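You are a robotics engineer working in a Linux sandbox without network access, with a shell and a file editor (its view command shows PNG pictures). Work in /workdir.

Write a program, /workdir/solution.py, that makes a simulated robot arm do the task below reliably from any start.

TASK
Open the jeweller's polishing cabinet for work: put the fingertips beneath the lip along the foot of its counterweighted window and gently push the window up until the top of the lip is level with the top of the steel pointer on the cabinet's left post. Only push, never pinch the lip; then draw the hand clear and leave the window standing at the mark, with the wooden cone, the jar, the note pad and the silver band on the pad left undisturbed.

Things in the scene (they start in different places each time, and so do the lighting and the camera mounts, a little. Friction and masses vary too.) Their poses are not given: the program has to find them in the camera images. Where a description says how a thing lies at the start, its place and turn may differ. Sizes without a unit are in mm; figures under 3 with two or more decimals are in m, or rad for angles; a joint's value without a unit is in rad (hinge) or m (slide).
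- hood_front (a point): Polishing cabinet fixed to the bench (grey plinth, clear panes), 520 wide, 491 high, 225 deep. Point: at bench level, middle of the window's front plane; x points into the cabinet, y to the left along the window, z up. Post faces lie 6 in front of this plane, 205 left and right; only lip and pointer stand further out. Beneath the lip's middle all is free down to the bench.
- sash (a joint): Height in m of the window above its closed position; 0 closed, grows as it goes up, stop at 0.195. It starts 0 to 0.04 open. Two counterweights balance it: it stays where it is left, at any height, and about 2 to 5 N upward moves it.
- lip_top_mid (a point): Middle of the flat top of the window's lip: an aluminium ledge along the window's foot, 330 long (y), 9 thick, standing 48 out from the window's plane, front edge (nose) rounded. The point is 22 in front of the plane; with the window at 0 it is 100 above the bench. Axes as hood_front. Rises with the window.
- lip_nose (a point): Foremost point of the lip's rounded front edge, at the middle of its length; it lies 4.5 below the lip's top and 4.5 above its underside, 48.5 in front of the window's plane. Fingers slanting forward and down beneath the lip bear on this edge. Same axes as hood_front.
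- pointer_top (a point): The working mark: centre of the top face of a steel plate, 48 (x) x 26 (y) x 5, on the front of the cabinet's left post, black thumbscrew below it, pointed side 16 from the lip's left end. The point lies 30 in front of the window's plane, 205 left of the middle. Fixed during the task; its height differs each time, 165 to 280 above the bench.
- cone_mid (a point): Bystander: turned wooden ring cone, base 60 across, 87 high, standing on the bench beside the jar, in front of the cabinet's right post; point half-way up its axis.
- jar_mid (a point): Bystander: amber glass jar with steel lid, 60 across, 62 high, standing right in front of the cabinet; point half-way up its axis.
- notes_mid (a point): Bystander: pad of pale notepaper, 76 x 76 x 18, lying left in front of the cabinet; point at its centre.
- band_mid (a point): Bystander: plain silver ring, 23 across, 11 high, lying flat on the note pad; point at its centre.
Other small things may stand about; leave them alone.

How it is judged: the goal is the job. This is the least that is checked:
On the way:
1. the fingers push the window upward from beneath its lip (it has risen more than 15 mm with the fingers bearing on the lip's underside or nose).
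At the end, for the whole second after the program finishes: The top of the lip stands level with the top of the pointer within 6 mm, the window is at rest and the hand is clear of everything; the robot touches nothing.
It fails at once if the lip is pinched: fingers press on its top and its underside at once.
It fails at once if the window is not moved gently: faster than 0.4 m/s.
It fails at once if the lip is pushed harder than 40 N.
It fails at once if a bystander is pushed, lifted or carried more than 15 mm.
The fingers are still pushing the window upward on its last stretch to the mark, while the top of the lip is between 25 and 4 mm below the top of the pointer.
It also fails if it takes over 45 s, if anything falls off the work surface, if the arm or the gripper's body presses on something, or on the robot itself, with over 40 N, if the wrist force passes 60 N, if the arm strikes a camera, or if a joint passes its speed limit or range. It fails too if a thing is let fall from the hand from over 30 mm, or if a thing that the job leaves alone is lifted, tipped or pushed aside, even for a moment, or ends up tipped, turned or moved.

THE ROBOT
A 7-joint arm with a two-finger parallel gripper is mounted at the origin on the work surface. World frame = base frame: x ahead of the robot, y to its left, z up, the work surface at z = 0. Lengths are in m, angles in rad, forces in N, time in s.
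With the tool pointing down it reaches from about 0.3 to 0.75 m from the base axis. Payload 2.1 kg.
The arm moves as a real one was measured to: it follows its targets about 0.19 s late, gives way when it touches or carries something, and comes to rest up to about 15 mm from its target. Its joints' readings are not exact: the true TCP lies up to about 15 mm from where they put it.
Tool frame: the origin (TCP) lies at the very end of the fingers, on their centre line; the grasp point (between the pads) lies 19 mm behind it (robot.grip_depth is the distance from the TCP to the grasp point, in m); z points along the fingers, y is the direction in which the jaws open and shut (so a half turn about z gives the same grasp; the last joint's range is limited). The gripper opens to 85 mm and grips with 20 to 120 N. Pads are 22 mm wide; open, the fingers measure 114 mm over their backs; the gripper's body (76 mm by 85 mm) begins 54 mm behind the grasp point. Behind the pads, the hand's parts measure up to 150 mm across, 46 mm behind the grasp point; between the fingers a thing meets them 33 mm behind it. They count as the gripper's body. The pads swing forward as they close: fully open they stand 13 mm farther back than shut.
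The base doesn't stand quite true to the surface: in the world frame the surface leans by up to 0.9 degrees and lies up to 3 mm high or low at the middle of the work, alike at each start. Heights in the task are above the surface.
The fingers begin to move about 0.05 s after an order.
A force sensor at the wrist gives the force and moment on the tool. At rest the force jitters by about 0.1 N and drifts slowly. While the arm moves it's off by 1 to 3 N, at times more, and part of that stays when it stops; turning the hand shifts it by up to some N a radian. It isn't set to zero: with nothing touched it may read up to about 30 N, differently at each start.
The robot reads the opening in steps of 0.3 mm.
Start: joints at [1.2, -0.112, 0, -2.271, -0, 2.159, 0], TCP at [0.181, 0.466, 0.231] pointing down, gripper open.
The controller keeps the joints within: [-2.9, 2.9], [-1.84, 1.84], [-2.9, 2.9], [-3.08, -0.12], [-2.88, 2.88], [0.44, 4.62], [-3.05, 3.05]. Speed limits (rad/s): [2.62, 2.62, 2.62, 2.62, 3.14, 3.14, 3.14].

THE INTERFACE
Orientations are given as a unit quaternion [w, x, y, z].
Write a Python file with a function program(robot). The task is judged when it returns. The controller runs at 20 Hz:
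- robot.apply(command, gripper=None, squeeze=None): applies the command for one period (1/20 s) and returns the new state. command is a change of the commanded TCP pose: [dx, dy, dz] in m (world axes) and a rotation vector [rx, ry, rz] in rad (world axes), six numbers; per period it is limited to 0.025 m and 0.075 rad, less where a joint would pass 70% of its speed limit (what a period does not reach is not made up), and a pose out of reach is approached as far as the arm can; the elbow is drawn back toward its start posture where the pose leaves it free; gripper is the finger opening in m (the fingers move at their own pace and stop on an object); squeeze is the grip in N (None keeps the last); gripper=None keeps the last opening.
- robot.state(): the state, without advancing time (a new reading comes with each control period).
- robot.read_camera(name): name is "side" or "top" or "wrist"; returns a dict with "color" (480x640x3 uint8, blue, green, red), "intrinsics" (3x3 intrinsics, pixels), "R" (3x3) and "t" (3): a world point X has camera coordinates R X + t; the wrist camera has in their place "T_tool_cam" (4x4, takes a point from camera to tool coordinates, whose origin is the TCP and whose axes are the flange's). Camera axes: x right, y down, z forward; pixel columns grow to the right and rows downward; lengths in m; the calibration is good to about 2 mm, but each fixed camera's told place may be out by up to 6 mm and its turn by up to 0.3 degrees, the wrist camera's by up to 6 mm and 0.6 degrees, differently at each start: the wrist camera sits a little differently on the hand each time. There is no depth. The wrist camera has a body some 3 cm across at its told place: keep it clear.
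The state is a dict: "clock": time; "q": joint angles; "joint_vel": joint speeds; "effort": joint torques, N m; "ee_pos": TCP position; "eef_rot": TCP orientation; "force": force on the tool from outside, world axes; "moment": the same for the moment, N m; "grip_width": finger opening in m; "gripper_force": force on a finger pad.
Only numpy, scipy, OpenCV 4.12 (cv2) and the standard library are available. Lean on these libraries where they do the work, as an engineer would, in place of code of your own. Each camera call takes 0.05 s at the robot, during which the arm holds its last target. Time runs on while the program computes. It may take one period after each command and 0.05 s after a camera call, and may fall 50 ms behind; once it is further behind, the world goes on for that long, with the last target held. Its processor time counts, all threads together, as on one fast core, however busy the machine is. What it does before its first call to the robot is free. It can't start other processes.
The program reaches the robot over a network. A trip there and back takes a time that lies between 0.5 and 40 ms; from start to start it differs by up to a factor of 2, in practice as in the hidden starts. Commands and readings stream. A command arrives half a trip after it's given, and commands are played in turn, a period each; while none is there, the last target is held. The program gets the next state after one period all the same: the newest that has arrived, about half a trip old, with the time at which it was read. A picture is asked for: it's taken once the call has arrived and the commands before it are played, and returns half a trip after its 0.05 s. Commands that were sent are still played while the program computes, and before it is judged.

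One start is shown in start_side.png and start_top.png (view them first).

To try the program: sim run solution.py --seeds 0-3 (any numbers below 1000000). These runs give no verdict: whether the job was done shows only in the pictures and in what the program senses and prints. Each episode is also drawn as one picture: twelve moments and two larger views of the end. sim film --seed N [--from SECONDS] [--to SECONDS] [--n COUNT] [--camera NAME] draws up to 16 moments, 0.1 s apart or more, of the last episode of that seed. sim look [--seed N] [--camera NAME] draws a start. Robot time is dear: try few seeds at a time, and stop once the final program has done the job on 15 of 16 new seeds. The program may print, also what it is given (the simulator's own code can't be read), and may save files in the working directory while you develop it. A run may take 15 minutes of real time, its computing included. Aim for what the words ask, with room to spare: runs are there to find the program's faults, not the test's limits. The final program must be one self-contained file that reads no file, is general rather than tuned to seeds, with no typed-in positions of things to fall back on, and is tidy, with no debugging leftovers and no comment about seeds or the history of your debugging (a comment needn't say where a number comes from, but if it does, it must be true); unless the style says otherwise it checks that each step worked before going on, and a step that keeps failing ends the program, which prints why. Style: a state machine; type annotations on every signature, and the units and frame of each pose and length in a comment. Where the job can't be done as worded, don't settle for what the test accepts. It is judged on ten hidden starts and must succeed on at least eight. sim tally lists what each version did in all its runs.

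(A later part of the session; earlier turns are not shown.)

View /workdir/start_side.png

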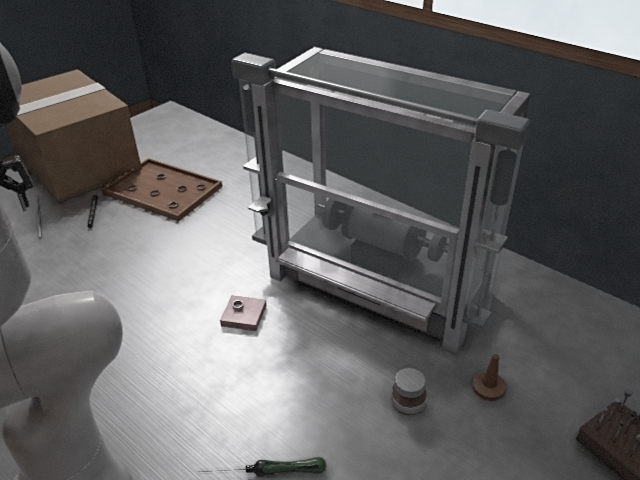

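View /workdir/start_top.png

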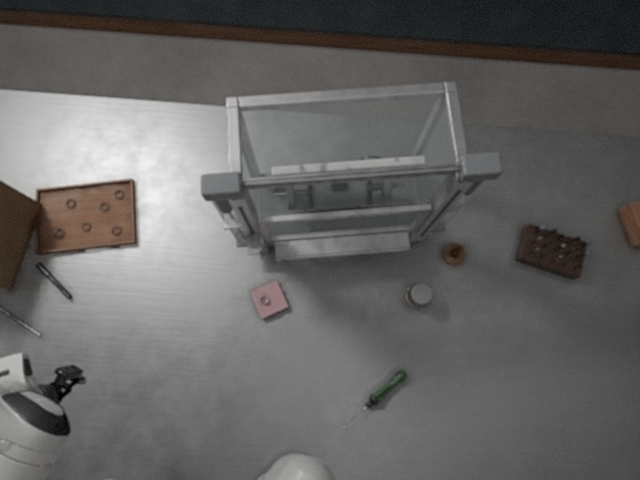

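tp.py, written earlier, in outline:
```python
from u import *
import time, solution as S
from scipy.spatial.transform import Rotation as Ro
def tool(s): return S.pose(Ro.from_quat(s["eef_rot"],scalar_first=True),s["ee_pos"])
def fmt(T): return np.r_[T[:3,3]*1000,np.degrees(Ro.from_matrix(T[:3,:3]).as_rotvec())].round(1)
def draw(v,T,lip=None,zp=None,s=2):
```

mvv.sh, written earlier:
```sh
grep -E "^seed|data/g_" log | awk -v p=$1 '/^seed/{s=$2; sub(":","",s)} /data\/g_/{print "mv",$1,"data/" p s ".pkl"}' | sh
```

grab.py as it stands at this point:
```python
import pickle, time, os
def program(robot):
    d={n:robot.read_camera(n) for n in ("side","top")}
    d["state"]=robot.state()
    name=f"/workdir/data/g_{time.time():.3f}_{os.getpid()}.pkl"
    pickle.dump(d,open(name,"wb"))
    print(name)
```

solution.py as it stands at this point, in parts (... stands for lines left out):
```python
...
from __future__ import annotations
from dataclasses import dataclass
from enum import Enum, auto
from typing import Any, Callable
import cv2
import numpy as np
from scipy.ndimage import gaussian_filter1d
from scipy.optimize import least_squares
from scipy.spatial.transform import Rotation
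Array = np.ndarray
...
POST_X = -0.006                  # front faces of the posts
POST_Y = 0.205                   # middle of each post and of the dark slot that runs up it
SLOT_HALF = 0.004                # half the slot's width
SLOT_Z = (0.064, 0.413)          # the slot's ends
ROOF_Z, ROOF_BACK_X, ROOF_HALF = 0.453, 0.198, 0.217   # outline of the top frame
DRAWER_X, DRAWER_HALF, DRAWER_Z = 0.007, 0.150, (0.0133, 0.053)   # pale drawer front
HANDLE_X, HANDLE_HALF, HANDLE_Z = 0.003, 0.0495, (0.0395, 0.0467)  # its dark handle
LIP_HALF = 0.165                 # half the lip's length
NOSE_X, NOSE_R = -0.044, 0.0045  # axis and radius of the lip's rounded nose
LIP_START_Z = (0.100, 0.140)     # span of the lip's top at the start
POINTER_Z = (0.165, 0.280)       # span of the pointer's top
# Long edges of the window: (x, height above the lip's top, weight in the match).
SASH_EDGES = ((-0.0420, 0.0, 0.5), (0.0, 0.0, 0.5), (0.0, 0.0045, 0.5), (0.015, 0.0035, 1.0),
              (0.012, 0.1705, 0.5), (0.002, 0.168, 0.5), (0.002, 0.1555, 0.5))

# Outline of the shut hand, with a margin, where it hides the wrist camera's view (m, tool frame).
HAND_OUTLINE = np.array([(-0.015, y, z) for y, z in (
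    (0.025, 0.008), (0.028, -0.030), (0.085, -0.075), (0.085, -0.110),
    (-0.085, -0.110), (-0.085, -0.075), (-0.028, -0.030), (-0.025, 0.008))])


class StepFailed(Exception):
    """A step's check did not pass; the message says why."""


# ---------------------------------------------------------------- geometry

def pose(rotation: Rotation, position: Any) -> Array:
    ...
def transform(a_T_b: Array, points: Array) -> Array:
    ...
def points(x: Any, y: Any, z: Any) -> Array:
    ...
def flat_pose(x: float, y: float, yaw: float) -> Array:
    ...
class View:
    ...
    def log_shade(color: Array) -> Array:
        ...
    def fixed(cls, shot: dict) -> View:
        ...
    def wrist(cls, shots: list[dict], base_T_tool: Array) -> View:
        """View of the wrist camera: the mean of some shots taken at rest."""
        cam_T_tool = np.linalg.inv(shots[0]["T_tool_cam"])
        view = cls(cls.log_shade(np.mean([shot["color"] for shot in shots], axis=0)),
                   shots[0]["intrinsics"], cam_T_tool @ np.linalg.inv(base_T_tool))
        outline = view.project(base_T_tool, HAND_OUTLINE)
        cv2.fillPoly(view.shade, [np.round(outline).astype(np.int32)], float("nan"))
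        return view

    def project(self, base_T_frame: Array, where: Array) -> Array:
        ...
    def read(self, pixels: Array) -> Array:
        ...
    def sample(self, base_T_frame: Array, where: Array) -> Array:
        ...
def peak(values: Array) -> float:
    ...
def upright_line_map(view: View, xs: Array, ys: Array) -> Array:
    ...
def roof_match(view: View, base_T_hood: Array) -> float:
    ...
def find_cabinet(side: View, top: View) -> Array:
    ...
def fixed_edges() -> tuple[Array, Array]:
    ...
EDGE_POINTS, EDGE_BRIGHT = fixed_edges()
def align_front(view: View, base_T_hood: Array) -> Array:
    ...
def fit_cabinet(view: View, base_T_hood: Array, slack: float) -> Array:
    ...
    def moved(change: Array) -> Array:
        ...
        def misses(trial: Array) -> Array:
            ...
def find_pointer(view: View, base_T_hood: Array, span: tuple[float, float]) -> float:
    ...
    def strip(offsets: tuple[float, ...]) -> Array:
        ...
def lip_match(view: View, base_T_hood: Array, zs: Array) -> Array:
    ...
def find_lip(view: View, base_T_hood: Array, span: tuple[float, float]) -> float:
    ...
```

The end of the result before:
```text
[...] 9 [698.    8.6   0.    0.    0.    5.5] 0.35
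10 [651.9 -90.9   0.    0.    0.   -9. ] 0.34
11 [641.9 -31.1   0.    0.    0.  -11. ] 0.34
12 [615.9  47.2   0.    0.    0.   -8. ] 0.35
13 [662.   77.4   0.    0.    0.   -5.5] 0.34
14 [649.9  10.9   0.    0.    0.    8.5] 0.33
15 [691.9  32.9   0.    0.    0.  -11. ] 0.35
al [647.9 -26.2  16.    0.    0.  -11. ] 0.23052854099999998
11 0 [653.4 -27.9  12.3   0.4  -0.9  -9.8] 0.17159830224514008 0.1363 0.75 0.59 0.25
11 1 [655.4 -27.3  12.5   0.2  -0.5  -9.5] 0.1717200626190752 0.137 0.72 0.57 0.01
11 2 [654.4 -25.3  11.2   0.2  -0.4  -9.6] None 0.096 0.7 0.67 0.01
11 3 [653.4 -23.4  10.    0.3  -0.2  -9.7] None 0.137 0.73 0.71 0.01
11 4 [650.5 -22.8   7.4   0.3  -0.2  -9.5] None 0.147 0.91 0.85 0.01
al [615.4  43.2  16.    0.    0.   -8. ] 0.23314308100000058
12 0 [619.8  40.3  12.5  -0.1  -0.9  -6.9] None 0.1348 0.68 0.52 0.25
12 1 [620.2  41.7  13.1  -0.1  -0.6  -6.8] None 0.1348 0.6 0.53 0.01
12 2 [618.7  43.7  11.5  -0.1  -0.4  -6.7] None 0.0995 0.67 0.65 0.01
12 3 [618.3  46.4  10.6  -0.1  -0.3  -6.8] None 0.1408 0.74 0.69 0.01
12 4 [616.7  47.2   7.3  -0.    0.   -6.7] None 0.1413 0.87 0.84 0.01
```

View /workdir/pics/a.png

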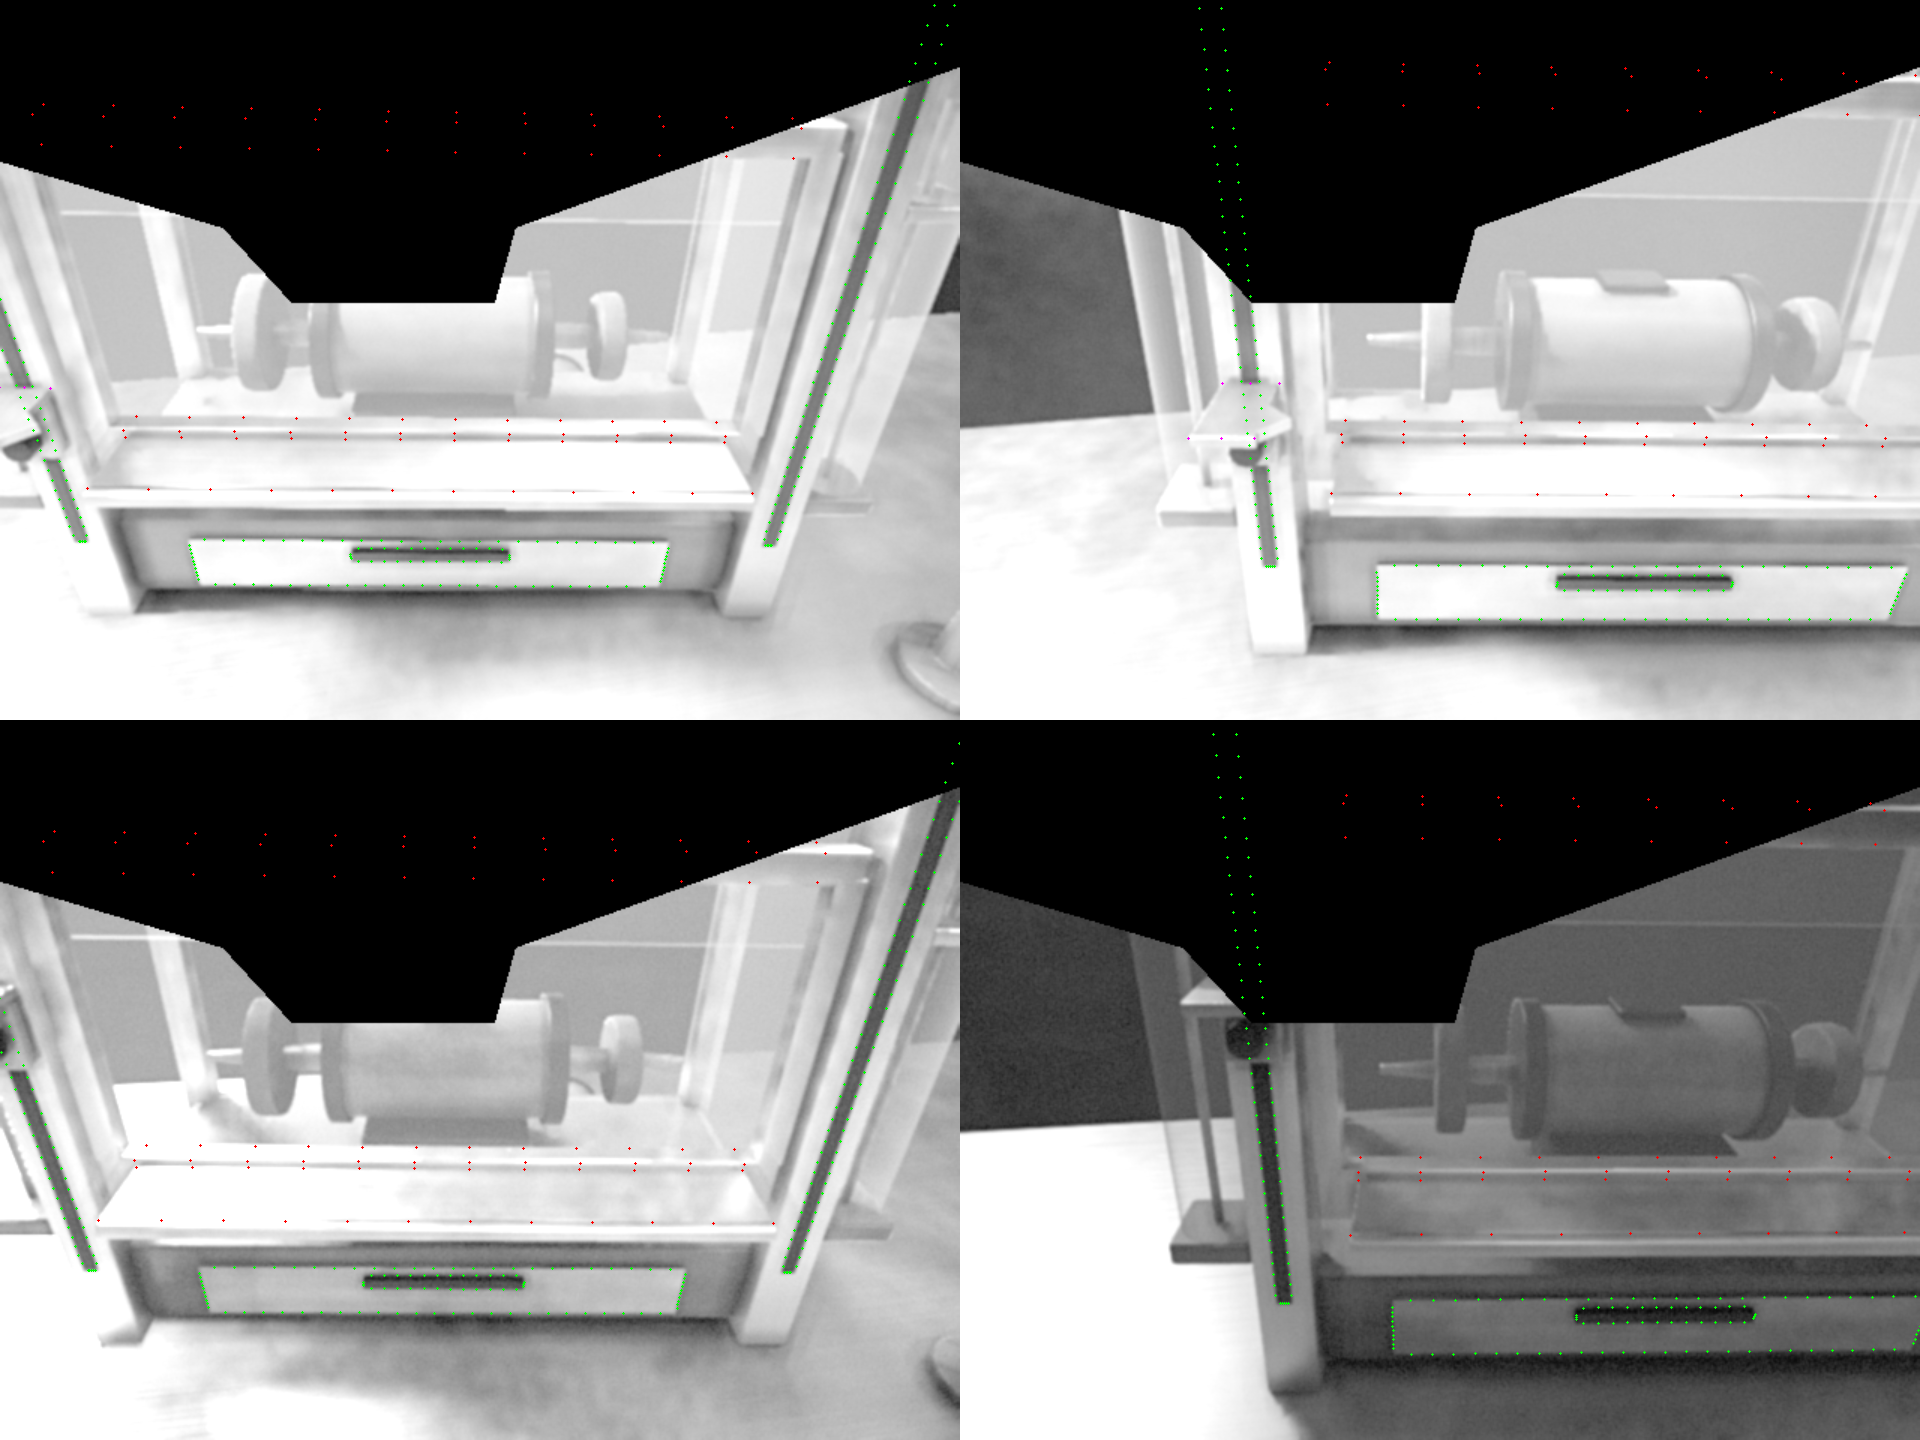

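```bash
cd /workdir; python3 - <<'E'
s=open("solution.py").read()
a=s.index("# Outline of the shut hand");b=s.index("class StepFailed")
s=s[:a]+'''# ---- The hand ----
# Where the shut hand hides the wrist camera's picture, with a margin (pixels).
HAND_OUTLINE = np.array([(120, 480), (285, 365), (325, 360), (335, 288), (440, 288), (468, 360),
                         (520, 360), (640, 435), (640, 480)], np.int32)
FINGER_HALF = 0.011              # m, half a pad's width
SLANT = np.radians(42.0)         # the fingers point this far below the horizontal

# ---- The plan (m, hood frame; places are those of the fingertips) ----
SURVEY = (-0.125, 0.075, 0.330)  # from here the wrist camera sees the whole front
LOOK_X, LOOK_Y, LOOK_RISE = -0.105, 0.090, 0.060   # close look, LOOK_RISE above the pointer
PUSH_X, PUSH_Y = -0.033, 0.030   # line along which the fingertips rise
CLEAR_X = -0.085                 # here the fingertips pass the lip
FIRST_GAP, NEXT_GAP = 0.017, 0.012   # room left beneath the lip on going in
STOP_SHORT = 0.015               # the first push ends this far below the mark
LEVEL_WITHIN = 0.0025            # no further push once the lip is this near
LEVEL_LIMIT = 0.005              # further off than this the job is not done

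PERIOD, LAG = 0.05, 0.22         # s: control period; delay with which the arm follows
FORCE_LIMIT = 20.0               # N, above which a motion is given up
LAST_PUSH_START = 33.0           # s, after which another push would take too long
LOOK_TRIES = 3


'''+s[b:]
s=s.replace('''        outline = view.project(base_T_tool, HAND_OUTLINE)
        cv2.fillPoly(view.shade, [np.round(outline).astype(np.int32)], float("nan"))''','''        cv2.fillPoly(view.shade, [HAND_OUTLINE], float("nan"))''')
s+='''

# ---------------------------------------------------------------- moving

def hand_pose(x: float, y: float, z: float) -> Array:
    """hood_T_tool with the fingertips at x, y, z (m): slanting in, jaws level, camera beneath."""
    return pose(Rotation.from_euler("YX", (SLANT - np.pi / 2, np.pi)), (x, y, z))


def borne_height(hood_T_tool: Array) -> float:
    """Height of the lip's top (m, hood frame) when its nose rests on the fingers' upper side."""
    normal, tip = hood_T_tool[:3, 0], hood_T_tool[:3, 3]
    return float(tip[2] + NOSE_R + (FINGER_HALF + NOSE_R - normal[0] * (NOSE_X - tip[0])) / normal[2])


def step_to(start: Array, goal: Array) -> Array:
    """Translation (m) and rotation vector (rad), in base axes, between two base_T_tool."""
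    turn = Rotation.from_matrix(goal[:3, :3] @ start[:3, :3].T)
    return np.concatenate([goal[:3, 3] - start[:3, 3], turn.as_rotvec()])


class Arm:
    """The robot, with force-guarded motions."""

    def __init__(self, robot: Any) -> None:
        self.robot = robot
        self.state = robot.state()
        self.free_force = self.state["force"]   # N, base axes: the reading with nothing touched

    @property
    def tool(self) -> Array:
        """base_T_tool as last read."""
        return pose(Rotation.from_quat(self.state["eef_rot"], scalar_first=True), self.state["ee_pos"])

    @property
    def load(self) -> Array:
        """Outside force on the hand (N, base axes)."""
        return self.state["force"] - self.free_force

    def step(self, change: Array, guarded: bool = True) -> None:
        """Shift the target for one period (m and rad, base axes), with the fingers shut."""
        self.state = self.robot.apply(change, gripper=0.0, squeeze=20.0)
        if guarded and np.linalg.norm(self.load) > FORCE_LIMIT:
            raise StepFailed(f"the hand met {np.linalg.norm(self.load):.0f} N")

    def rest(self, seconds: float = 0.4) -> None:
        """Hold the target."""
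        for _ in range(round(seconds / PERIOD)):
            self.step(np.zeros(6))

    def glide(self, goals: list[Array], speed: float, guarded: bool = True) -> None:
        """Pass through the goals (base_T_tool) in straight lines at a mean speed (m/s)."""
        for start, goal in zip([self.tool, *goals], goals):
            change = step_to(start, goal)
            seconds = max(np.linalg.norm(change[:3]) / speed, np.linalg.norm(change[3:]) / 0.45, 0.35)
            progress = 0.5 - 0.5 * np.cos(np.linspace(0.0, np.pi, round(seconds / PERIOD) + 1))
            for share in np.diff(progress):
                self.step(share * change, guarded)

    def reach(self, goals: list[Array], speed: float, within: float) -> None:
        """Glide through the goals and trim until at rest within a distance (m) of the last."""
        self.glide(goals, speed)
        for trims_left in (2, 1, 0):
            self.rest()
            miss = np.linalg.norm(step_to(self.tool, goals[-1])[:3])
            if miss < within:
                return
            if trims_left:
                self.glide(goals[-1:], speed)
        if miss > 2.0 * within:
            raise StepFailed(f"the hand stays {1000 * miss:.0f} mm from its goal")

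    def wrist_view(self) -> View:
        """A wrist picture; the arm must be at rest and touch nothing."""
        shots = [self.robot.read_camera("wrist") for _ in range(3)]
        self.state = self.robot.state()
        self.free_force = self.state["force"]
        return View.wrist(shots, self.tool)


# ---------------------------------------------------------------- the job

class State(Enum):
    LOCATE = auto()     # find the cabinet with the fixed cameras
    SURVEY = auto()     # find cabinet and pointer with the wrist camera
    LINE_UP = auto()    # go down in front of the lip and find the cabinet from there
    ENTER = auto()      # put the fingertips beneath the lip
    PUSH = auto()       # push the window up
    WITHDRAW = auto()   # draw the hand clear
    COMPARE = auto()    # measure lip against pointer
    DONE = auto()


class Job:
    """The state machine: each state's method does its step, checks it and names the next."""

    def __init__(self, robot: Any) -> None:
        self.arm = Arm(robot)
        self.base_T_hood = np.eye(4)   # as seen from the latest look
        self.base_T_work = np.eye(4)   # the hood frame in which all pushes are steered
        self.pointer = 0.0             # m, hood frame: the pointer's top
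        self.entry = 0.0               # m, work frame: borne height at which the fingers go in
        self.goal = 0.0                # m, work frame: borne height at which the push ends
        self.borne = 0.0               # m, work frame: borne height that the last push reached
        self.lip_span = (0.0, 0.0)     # m, hood frame: where the lip's top should now be
        self.pushes = 0

    def run(self) -> None:
        """Step through the states; a step that fails ends the job."""
        steps: dict[State, Callable[[], State]] = {
            State.LOCATE: self.locate, State.SURVEY: self.survey, State.LINE_UP: self.line_up,
            State.ENTER: self.enter, State.PUSH: self.push, State.WITHDRAW: self.withdraw,
            State.COMPARE: self.compare}
        state = State.LOCATE
        try:
            while state is not State.DONE:
                state = steps[state]()
        except StepFailed as reason:
            print(f"Gave up in {state.name}: {reason}.")
            if state in (State.ENTER, State.PUSH):
                self.arm.glide(self.way_out(), 0.05, guarded=False)

    def look(self, goals: list[Array], measure: Callable[[View], Any]) -> Any:
        """Go through the goals (base_T_tool) and measure in a wrist view; try anew from higher up."""
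        for attempt in range(1, LOOK_TRIES + 1):
            self.arm.reach(goals, 0.16, 0.012)
            try:
                return measure(self.arm.wrist_view())
            except StepFailed as reason:
                if attempt == LOOK_TRIES:
                    raise
                print(f"Looking again: {reason}.")
                goals = [pose(Rotation.identity(), (0.0, 0.0, 0.02)) @ goals[-1]]

    def beneath(self, borne: float, x: float = PUSH_X) -> Array:
        """base_T_tool that would bear the lip at a height, drawn back along the fingers to x (m, work frame)."""
        z = borne - borne_height(hand_pose(x, PUSH_Y, 0.0))
        return self.base_T_work @ hand_pose(x, PUSH_Y, z)

    def way_out(self) -> list[Array]:
        """base_T_tool goals that part the fingers from the lip and bring them out in front of it."""
        x, y, z = (np.linalg.inv(self.base_T_work) @ self.arm.tool)[:3, 3]
        return [self.base_T_work @ hand_pose(min(x, PUSH_X) - 0.006, y, z - 0.008),
                self.base_T_work @ hand_pose(CLEAR_X, y, z + 0.005)]

    def locate(self) -> State:
        for attempt in range(1, LOOK_TRIES + 1):
            side, top = (View.fixed(self.arm.robot.read_camera(name)) for name in ("side", "top"))
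            try:
                self.base_T_hood = find_cabinet(side, top)
                break
            except StepFailed:
                if attempt == LOOK_TRIES:
                    raise
        return State.SURVEY

    def survey(self) -> State:
        def measure(view: View) -> tuple[Array, float]:
            base_T_hood = fit_cabinet(view, align_front(view, self.base_T_hood), 0.010)
            return base_T_hood, find_pointer(view, base_T_hood, (POINTER_Z[0] - 0.008, POINTER_Z[1] + 0.008))

        self.base_T_hood, self.pointer = self.look([self.base_T_hood @ hand_pose(*SURVEY)], measure)
        self.base_T_work = self.base_T_hood
        self.entry = LIP_START_Z[0] - FIRST_GAP
        self.goal = self.pointer - STOP_SHORT
        return State.LINE_UP

    def line_up(self) -> State:
        self.base_T_work = self.look([self.beneath(self.entry, CLEAR_X)],
                                     lambda view: fit_cabinet(view, self.base_T_hood, 0.005))
        return State.ENTER

    def enter(self) -> State:
        self.arm.reach([self.beneath(self.entry, CLEAR_X)], 0.14, 0.006)
        self.arm.reach([self.beneath(self.entry)], 0.07, 0.004)
        if np.linalg.norm(self.arm.load) > 6.0:
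            raise StepFailed("the fingers met something on the way in")
        self.arm.free_force = self.arm.state["force"]
        return State.PUSH

    def push(self) -> State:
        arm, work_T_base = self.arm, np.linalg.inv(self.base_T_work)
        deadline = arm.state["clock"] + 4.0 + (self.goal - self.entry) / 0.03
        speed = 0.0   # m/s, upward
        while True:
            work_T_tool = work_T_base @ arm.tool
            height = borne_height(work_T_tool)
            if self.goal - height <= speed * LAG:
                break
            if arm.state["clock"] > deadline:
                raise StepFailed("the window does not rise")
            top_speed = 0.035 if height < LIP_START_Z[1] else 0.06
            speed = min(np.clip(1.3 * (self.goal - height), 0.005, top_speed), speed + 0.006)
            drift = (PUSH_X, PUSH_Y) - work_T_tool[:2, 3]
            velocity = self.base_T_work[:3, :3] @ (*drift, speed)
            arm.step(np.concatenate([velocity * PERIOD, np.zeros(3)]))
        arm.rest()
        self.borne = borne_height(work_T_base @ arm.tool)
        self.pushes += 1
        return State.WITHDRAW

    def withdraw(self) -> State:
        self.arm.glide(self.way_out(), 0.07)
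        self.arm.rest(0.2)
        if (np.linalg.inv(self.base_T_work) @ self.arm.tool)[0, 3] > CLEAR_X + 0.015:
            raise StepFailed("the fingers have not come out from beneath the lip")
        return State.COMPARE

    def compare(self) -> State:
        def measure(view: View) -> tuple[float, float]:
            base_T_hood = fit_cabinet(view, self.base_T_hood, 0.005)
            pointer = find_pointer(view, base_T_hood, (self.pointer - 0.006, self.pointer + 0.006))
            return pointer, find_lip(view, base_T_hood, (self.borne - 0.014, self.borne + 0.014))

        pointer, lip = self.look([self.base_T_hood @ hand_pose(LOOK_X, LOOK_Y, self.pointer + LOOK_RISE)], measure)
        short = pointer - lip
        print(f"After push {self.pushes} the lip's top is {-1000 * short:+.1f} mm from the pointer's.")
        if short > LEVEL_WITHIN and self.arm.state["clock"] < LAST_PUSH_START:
            self.entry, self.goal = self.borne - NEXT_GAP, self.borne + short
            return State.ENTER
        if abs(short) > LEVEL_LIMIT:
            raise StepFailed("the window does not stand at the mark")
        print("The window stands at the mark and the hand is clear.")
        return State.DONE


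def program(robot: Any) -> None:
    """Open the cabinet's window to the mark."""
    Job(robot).run()
'''
open("solution.py","w").write(s)
E
cat > wrap.txt <<'E'

import pickle,time,os
np.set_printoptions(precision=4,suppress=True,linewidth=160)
class Rec:
    def __init__(s,r): s.r=r;s.log=[];s.shots=[];s.tag=""
    def state(s): return s.r.state()
    def apply(s,c,**k):
        x=s.r.apply(c,**k);s.log.append((s.tag,np.array(c),x));return x
    def read_camera(s,n):
        c=s.r.read_camera(n);s.shots.append(dict(c,name=n,tag=s.tag,state=s.r.state()));return c
def program(robot):
    r=Rec(robot);j=Job(r);ev=[]
    def wrap(n):
        f=getattr(j,n)
        def g():
            r.tag=f"{n}{j.pushes}"
            o=f()
            if n in("push","enter") and EXTRA: r.read_camera("wrist");r.read_camera("side")
            ev.append((r.tag,{k:v for k,v in vars(j).items() if isinstance(v,(float,int,np.ndarray))}))
            if VERB: print(r.tag,round(j.arm.state["clock"],1),"ptr %.4f goal %.4f borne %.4f"%(j.pointer,j.goal,j.borne),j.arm.load.round(1),j.arm.state["q"].round(2))
            return o
        setattr(j,n,g)
    for n in "locate survey line_up enter push withdraw compare".split(): wrap(n)
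    j.run()
    if TRUTH and j.pushes:
        r.tag="truth"
        T=j.base_T_hood@pose(Rotation.from_euler("YX",(np.radians(25)-np.pi/2,np.pi)),(-.085,.125,j.pointer+.012))
        j.arm.glide([T],.12);j.arm.rest();j.arm.wrist_view()
    name=f"/workdir/data/g_{time.time():.3f}_{os.getpid()}.pkl"
    pickle.dump(dict(log=r.log,shots=r.shots,ev=ev),open(name,"wb"));print(name)
E
cat > dev.sh <<'E'
(cat solution.py wrap.txt; echo "EXTRA,VERB,TRUTH=$2") > dev.py; sim run dev.py --seeds $1 > log; grep -v "data/g_" log; sh mvv.sh r
E
sh dev.sh 11-12 1,1,1
```

```text
seed 11: ran (27.56 s, 0.7 s of it while the program computed)
  peaks (forces smoothed over 0.04 s; joint_speed as a share of its limit): {'wrist_N': 3.6, 'joint_speed': 0.7}
  printed:
    locate0 0.0 ptr 0.0000 goal 0.0000 borne 0.0000 [0. 0. 0.] [ 1.2  -0.11 -0.   -2.27  0.    2.16 -0.  ]
    survey0 4.6 ptr 0.1716 goal 0.1566 borne 0.0000 [0. 0. 0.] [-0.16 -0.49  0.26 -2.7  -0.75  2.97  1.  ]
    line_up0 7.7 ptr 0.1716 goal 0.1566 borne 0.0000 [0. 0. 0.] [-1.94 -0.78  1.94 -2.66 -0.41  3.89  1.04]
    enter0 9.8 ptr 0.1716 goal 0.1566 borne 0.0000 [0. 0. 0.] [-2.14 -0.94  2.1  -2.46 -0.4   3.92  1.1 ]
    push0 13.9 ptr 0.1716 goal 0.1566 borne 0.1570 [ 0.2  0.7 -3.8] [-2.05 -0.7   1.96 -2.52 -0.51  3.8   1.05]
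    withdraw1 15.2 ptr 0.1716 goal 0.1566 borne 0.1570 [-0.5  0.1 -0.2] [-1.85 -0.63  1.82 -2.68 -0.48  3.8   0.99]
    After push 1 the lip's top is -8.3 mm from the pointer's.
    compare1 16.5 ptr 0.1716 goal 0.1653 borne 0.1570 [0. 0. 0.] [-1.03 -0.46  1.15 -2.74 -0.41  3.39  0.88]
    enter1 19.7 ptr 0.1716 goal 0.1653 borne 0.1570 [0. 0. 0.] [-2.09 -0.68  2.04 -2.52 -0.42  3.78  0.94]
    push1 22.4 ptr 0.1716 goal 0.1653 borne 0.1646 [ 0.1  0.3 -3.1] [-2.04 -0.67  1.96 -2.52 -0.5   3.77  0.99]
    withdraw2 23.8 ptr 0.1716 goal 0.1653 borne 0.1646 [-0.8  0.7  0.3] [-1.84 -0.6   1.81 -2.68 -0.48  3.77  0.99]
    After push 2 the lip's top is -1.4 mm from the pointer's.
    The window stands at the mark and the hand is clear.
    compare2 25.1 ptr 0.1716 goal 0.1653 borne 0.1646 [0. 0. 0.] [-1.02 -0.46  1.15 -2.74 -0.4   3.39  0.87]
seed 12: ran (10.68 s, 0.71 s of it while the program computed)
  peaks (forces smoothed over 0.04 s; joint_speed as a share of its limit): {'wrist_N': 1.34, 'joint_speed': 0.69}
  printed:
    locate0 0.0 ptr 0.0000 goal 0.0000 borne 0.0000 [0. 0. 0.] [ 1.2  -0.11 -0.   -2.27  0.    2.16  0.  ]
    survey0 4.5 ptr 0.2412 goal 0.2262 borne 0.0000 [0. 0. 0.] [ 0.01 -0.54  0.29 -2.72 -0.78  2.87  1.13]
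    Looking again: only 27% of the cabinet's edges fit the wrist view.
    Looking again: only 46% of the cabinet's edges fit the wrist view.
    Gave up in LINE_UP: only 37% of the cabinet's edges fit the wrist view.
seed 11 drawn, picture: /workdir/pics/film_20_11.png
seed 12 drawn, picture: /workdir/pics/film_20_12.png
2 run
```

View /workdir/pics/film_20_11.png

```bash
cd /workdir; cat > an.py <<'E'
from tp import *
import sys
def R(i): return pickle.load(open(f"data/r{i}.pkl","rb"))
def groups(d):
    out=[]
    for s in d["shots"]:
        if s["name"]!="wrist": continue
        if out and out[-1][0]["tag"]==s["tag"] and s["state"]["clock"]-out[-1][-1]["state"]["clock"]<.3: out[-1].append(s)
        else: out.append([s])
    return out
def V(g): return S.View.wrist(g,tool(g[-1]["state"]))
def up(g):
    im=np.mean([s["color"] for s in g],0);return np.ascontiguousarray(im[::-1,::-1]).astype(np.uint8)
E
python3 - <<'E'
from an import *
d=R(12);G=groups(d);T=d["ev"][1][1]["base_T_hood"]
a=[draw(V(g),T,s=1) for g in G[:3]]
d=R(11);G=groups(d);b=[up(g) for g in G];print([g[0]["tag"] for g in G])
cv2.imwrite("pics/a.png",np.vstack([np.hstack(a),np.hstack(b[1:4]),np.hstack(b[4:7]),np.hstack(b[7:9]+b[:1])]))
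Ti=np.linalg.inv(d["ev"][2][1]["base_T_work"])
for t,c,s in d["log"]:
    if t in("push1","withdraw2") or (t=="push0" and int(s["clock"]*20)%3==0):
        W=Ti@tool(s);print(t,round(s["clock"],2),round(c[2]*1000,2),(W[:3,3]*1000).round(1),round(S.borne_height(W)*1000,1),s["force"].round(1))
E
```

View /workdir/pics/a.png

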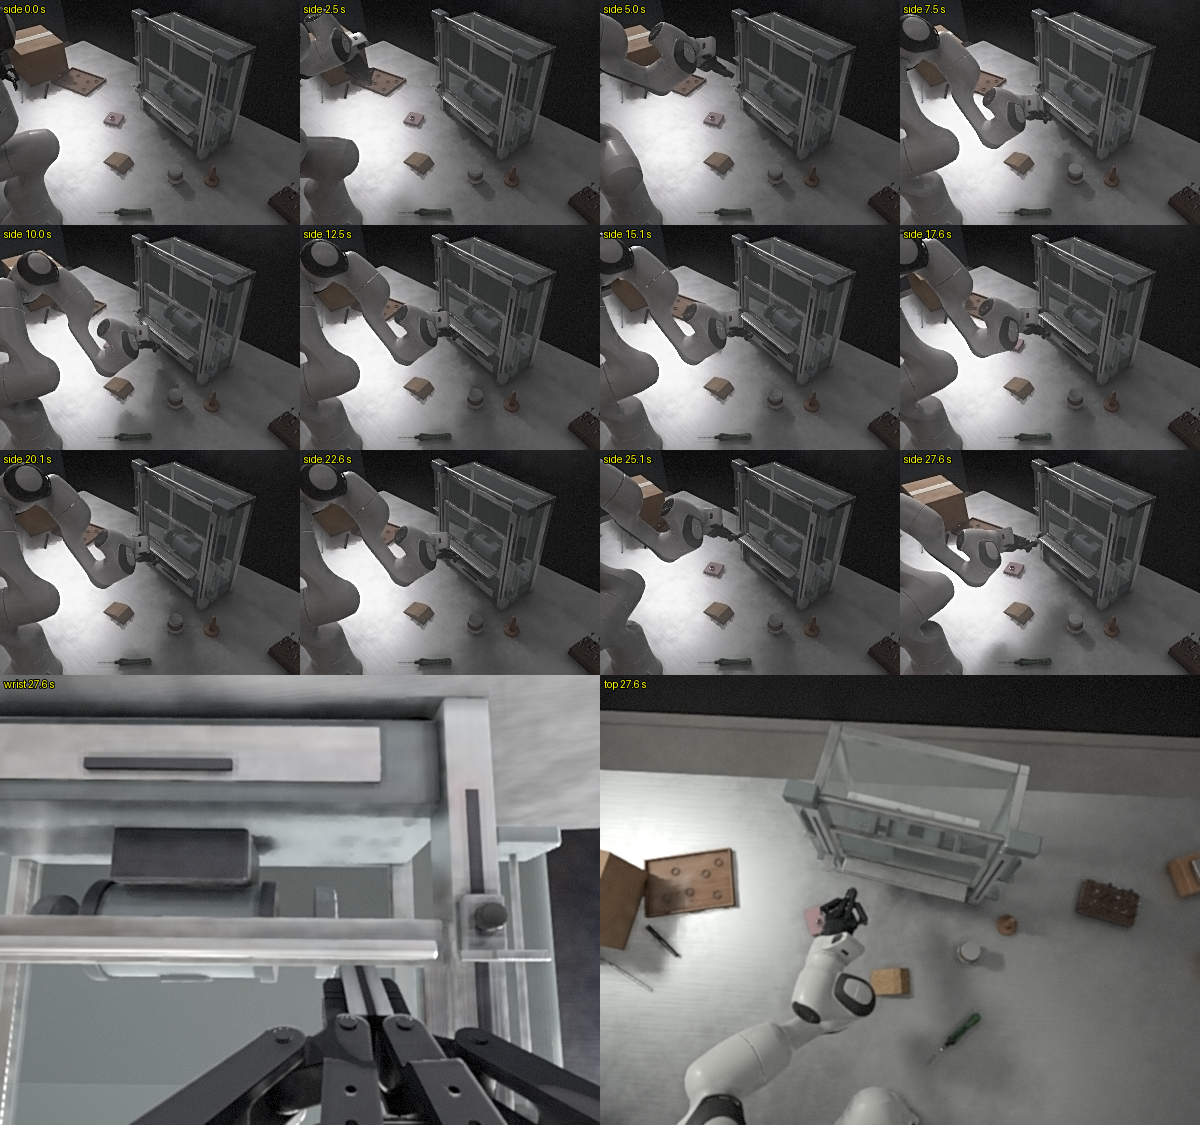

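```text
['survey0', 'line_up0', 'enter0', 'push0', 'compare1', 'enter1', 'push1', 'compare2', 'truth']
push0 10.07 0.9 [-34.2  28.7  49.6] 83.7 [-4.3  2.5 -2.7]
push0 10.22 1.75 [-33.9  29.1  49.8] 84.2 [-4.1  2.4 -2.6]
push0 10.38 1.75 [-32.6  28.7  51.2] 86.6 [-4.1  2.8 -3.1]
push0 10.53 1.75 [-30.3  27.   55. ] 92.2 [-3.4  2.7 -3.2]
push0 10.68 1.75 [-28.7  27.1  59.6] 98.0 [-3.9  2.6 -2.6]
push0 10.82 1.75 [-27.2  29.2  65.3] 104.7 [-4.2  2.5 -2.8]
push0 10.97 1.75 [-25.6  31.7  71.6] 112.0 [-3.5  2.5 -3.2]
push0 11.12 1.74 [-25.1  32.9  77.6] 118.3 [-4.   2.4 -3.2]
push0 11.28 1.74 [-25.8  32.7  82.9] 122.9 [-3.7  2.1 -3. ]
push0 11.43 1.74 [-27.3  32.3  87.4] 126.3 [-4.9  2.4 -4. ]
push0 11.57 1.75 [-29.5  32.1  91.2] 128.4 [-4.5  2.4 -4.2]
push0 11.72 1.72 [-31.4  31.9  94.3] 130.1 [-3.5  2.7 -6.1]
push0 11.88 1.69 [-32.9  31.6  96.7] 131.3 [-3.9  2.5 -6.4]
push0 12.03 1.49 [-33.3  31.6 100.9] 135.2 [-3.8  3.1 -6. ]
push0 12.18 1.17 [-33.3  31.6 105.9] 140.2 [-4.2  3.2 -6.2]
push0 12.32 0.86 [-33.3  31.6 110.5] 144.8 [-3.7  3.  -6.3]
push0 12.47 0.6 [-33.3  31.6 114.1] 148.5 [-3.8  3.1 -6. ]
push0 12.62 0.4 [-33.2  31.6 116.7] 151.1 [-3.9  3.  -6.1]
push0 12.78 0.29 [-33.5  31.5 118.3] 152.5 [-3.9  3.  -6.4]
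push0 12.93 0.25 [-33.9  31.4 119.2] 153.1 [-4.   3.2 -6.3]
push0 13.07 0.25 [-34.1  31.3 119.9] 153.6 [-3.9  3.3 -6.4]
push0 13.22 0.25 [-34.1  31.2 120.6] 154.3 [-4.   3.4 -6.3]
push0 13.38 0.25 [-34.1  31.2 121.3] 155.0 [-4.   3.3 -6.4]
push0 13.53 0.25 [-34.1  31.2 122. ] 155.7 [-4.1  3.3 -6.1]
push0 13.68 0.0 [-34.1  31.2 122.7] 156.4 [-4.   3.4 -6.4]
push0 13.82 0.0 [-34.1  31.2 123.1] 156.8 [-4.   3.4 -6.3]
push1 19.89 0.3 [-33.1  30.4 110.9] 145.9 [-3.9  2.1 -2.9]
push1 19.94 0.6 [-33.1  30.5 110.7] 145.7 [-3.8  2.1 -2.9]
push1 19.99 0.9 [-33.1  30.7 110.6] 145.6 [-3.9  2.3 -3. ]
push1 20.04 1.2 [-33.1  30.8 110.6] 145.6 [-4.1  2.1 -3.1]
push1 20.09 1.28 [-33.   30.7 110.7] 145.8 [-4.1  2.2 -3. ]
push1 20.14 1.27 [-32.8  30.5 111.1] 146.4 [-3.9  2.4 -3.1]
push1 20.19 1.23 [-32.4  30.  111.7] 147.3 [-3.8  2.2 -2.9]
push1 20.24 1.17 [-31.9  29.4 112.4] 148.4 [-4.   2.4 -2.7]
push1 20.29 1.1 [-31.4  28.7 113.3] 149.7 [-4.1  2.5 -2.7]
push1 20.34 1.02 [-30.9  28.1 114.2] 151.1 [-4.1  2.5 -3. ]
push1 20.39 0.93 [-30.5  27.5 115.2] 152.4 [-4.   2.1 -2.8]
push1 20.44 0.84 [-30.1  27.2 116.1] 153.6 [-4.   2.2 -3. ]
push1 20.49 0.76 [-29.8  27.1 117. ] 154.7 [-4.1  2.5 -3. ]
push1 20.54 0.69 [-29.7  27.2 117.9] 155.7 [-5.3  2.8 -3.7]
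push1 20.59 0.63 [-29.9  27.7 118.2] 155.8 [-4.9  2.6 -3.6]
push1 20.64 0.62 [-30.   28.2 118.5] 156.0 [-5.5  2.2 -4.1]
push1 20.69 0.61 [-30.2  28.8 118.8] 156.2 [-5.7  2.5 -4.2]
push1 20.74 0.59 [-30.2  29.4 119.2] 156.5 [-6.   2.6 -4.2]
push1 20.79 0.57 [-30.3  29.8 119.6] 156.8 [-6.5  2.7 -3.9]
push1 20.84 0.55 [-30.4  30.3 120. ] 157.2 [-6.7  2.5 -4. ]
push1 20.89 0.53 [-30.5  30.4 120.2] 157.3 [-4.6  1.8 -6.2]
push1 20.94 0.52 [-30.6  30.4 120.4] 157.4 [-4.4  2.2 -6. ]
push1 20.99 0.52 [-30.6  30.4 120.5] 157.5 [-4.3  2.3 -6.1]
push1 21.04 0.51 [-30.6  30.4 120.8] 157.8 [-4.5  2.2 -6.1]
push1 21.09 0.49 [-30.6  30.4 121.1] 158.1 [-4.7  2.2 -6.1]
push1 21.14 0.47 [-30.6  30.4 121.4] 158.4 [-4.7  2.5 -6. ]
push1 21.19 0.45 [-30.5  30.4 121.8] 158.8 [-4.4  2.3 -5.9]
push1 21.24 0.43 [-30.5  30.4 122.2] 159.2 [-4.7  2.4 -5.9]
push1 21.29 0.4 [-30.5  30.4 122.6] 159.6 [-4.3  2.2 -6.1]
push1 21.34 0.37 [-30.5  30.4 123. ] 160.0 [-4.6  2.2 -6.1]
push1 21.39 0.35 [-30.5  30.4 123.4] 160.4 [-4.5  2.3 -6.1]
push1 21.44 0.32 [-30.5  30.4 123.8] 160.7 [-4.5  2.2 -5.9]
push1 21.49 0.3 [-30.5  30.4 124.1] 161.1 [-4.4  2.2 -6.2]
push1 21.54 0.28 [-30.5  30.4 124.4] 161.4 [-4.3  2.4 -6.2]
push1 21.59 0.26 [-30.5  30.4 124.7] 161.7 [-4.5  2.2 -6.2]
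push1 21.64 0.25 [-30.4  30.4 125. ] 162.0 [-4.5  2.2 -6.3]
push1 21.69 0.25 [-30.4  30.4 125.3] 162.2 [-4.3  2.3 -6.2]
push1 21.74 0.25 [-30.4  30.4 125.6] 162.5 [-4.2  2.3 -6.2]
push1 21.79 0.25 [-30.4  30.4 125.9] 162.9 [-4.2  2.4 -6.2]
push1 21.84 0.25 [-30.4  30.4 126.3] 163.2 [-4.2  2.2 -6.1]
push1 21.89 0.25 [-30.4  30.4 126.6] 163.5 [-3.9  2.5 -6.3]
push1 21.94 0.25 [-30.4  30.4 126.9] 163.8 [-4.1  2.5 -6. ]
push1 21.99 0.25 [-30.5  30.4 127.2] 164.1 [-4.2  2.5 -6. ]
push1 22.04 0.25 [-30.6  30.4 127.5] 164.3 [-4.1  2.4 -6. ]
push1 22.09 0.0 [-30.7  30.4 127.8] 164.4 [-4.1  2.4 -6.2]
push1 22.14 0.0 [-30.9  30.5 128. ] 164.5 [-4.1  2.3 -6.1]
push1 22.19 0.0 [-31.   30.5 128.2] 164.6 [-4.1  2.3 -6.1]
push1 22.24 0.0 [-31.1  30.5 128.3] 164.6 [-3.9  2.3 -6.1]
push1 22.29 0.0 [-31.2  30.5 128.4] 164.6 [-4.   2.5 -6.4]
push1 22.34 0.0 [-31.3  30.5 128.5] 164.6 [-4.   2.4 -6.1]
push1 22.39 0.0 [-31.3  30.6 128.5] 164.6 [-4.   2.3 -6. ]
push1 22.44 0.0 [-31.3  30.6 128.5] 164.6 [-3.8  2.4 -6.1]
withdraw2 22.6 -0.4 [-31.4  30.6 128.6] 164.6 [-3.9  2.5 -6.1]
withdraw2 22.65 -1.12 [-31.4  30.6 128.6] 164.6 [-3.8  2.3 -5.9]
withdraw2 22.7 -1.61 [-31.4  30.6 128.5] 164.6 [-3.7  2.4 -5.6]
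withdraw2 22.75 -1.79 [-31.5  30.6 128.6] 164.5 [-3.9  2.4 -4.9]
withdraw2 22.8 -1.61 [-31.7  30.6 128.6] 164.4 [-3.8  2.4 -3.6]
withdraw2 22.85 -1.12 [-32.   30.7 128.7] 164.3 [-3.5  2.3 -2.8]
withdraw2 22.9 -0.4 [-32.4  30.8 128.8] 164.0 [-3.9  2.2 -3. ]
withdraw2 22.95 0.16 [-33.1  30.8 128.7] 163.4 [-3.6  2.6 -2.6]
withdraw2 23.0 0.47 [-33.9  30.8 128.5] 162.5 [-4.2  2.5 -2.7]
withdraw2 23.05 0.76 [-34.6  30.7 128.2] 161.5 [-4.3  2.3 -2.9]
withdraw2 23.1 1.01 [-35.6  30.8 127.8] 160.4 [-3.7  2.2 -3.1]
withdraw2 23.15 1.21 [-36.8  30.8 127.7] 159.2 [-3.5  2.3 -2.9]
withdraw2 23.2 1.35 [-38.6  30.8 127.9] 158.0 [-3.8  2.1 -3.2]
withdraw2 23.25 1.42 [-40.9  30.7 128.5] 156.5 [-3.3  2.1 -3. ]
withdraw2 23.3 1.42 [-43.9  30.6 129.5] 154.7 [-3.5  2.4 -3.3]
withdraw2 23.35 1.35 [-47.7  30.8 130.6] 152.6 [-3.4  3.  -2.8]
withdraw2 23.4 1.21 [-51.9  31.1 131.9] 150.1 [-3.5  2.7 -3.2]
withdraw2 23.45 1.01 [-56.6  31.6 133.2] 147.2 [-3.5  2.8 -2.7]
withdraw2 23.5 0.76 [-61.5  32.2 134.5] 144.1 [-4.1  2.9 -3.4]
withdraw2 23.55 0.47 [-66.3  32.8 135.7] 140.9 [-3.8  2.8 -3.2]
withdraw2 23.6 0.16 [-70.8  33.5 136.7] 137.9 [-4.2  2.7 -2.8]
withdraw2 23.65 0.0 [-74.8  34.  137.4] 135.1 [-4.9  3.2 -2.7]
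withdraw2 23.7 0.0 [-78.   34.4 137.9] 132.6 [-4.6  3.  -2.8]
withdraw2 23.75 0.0 [-80.4  34.7 138. ] 130.5 [-4.1  3.  -2.9]
withdraw2 23.8 0.0 [-82.1  34.8 138. ] 128.9 [-4.7  2.8 -2.8]
```

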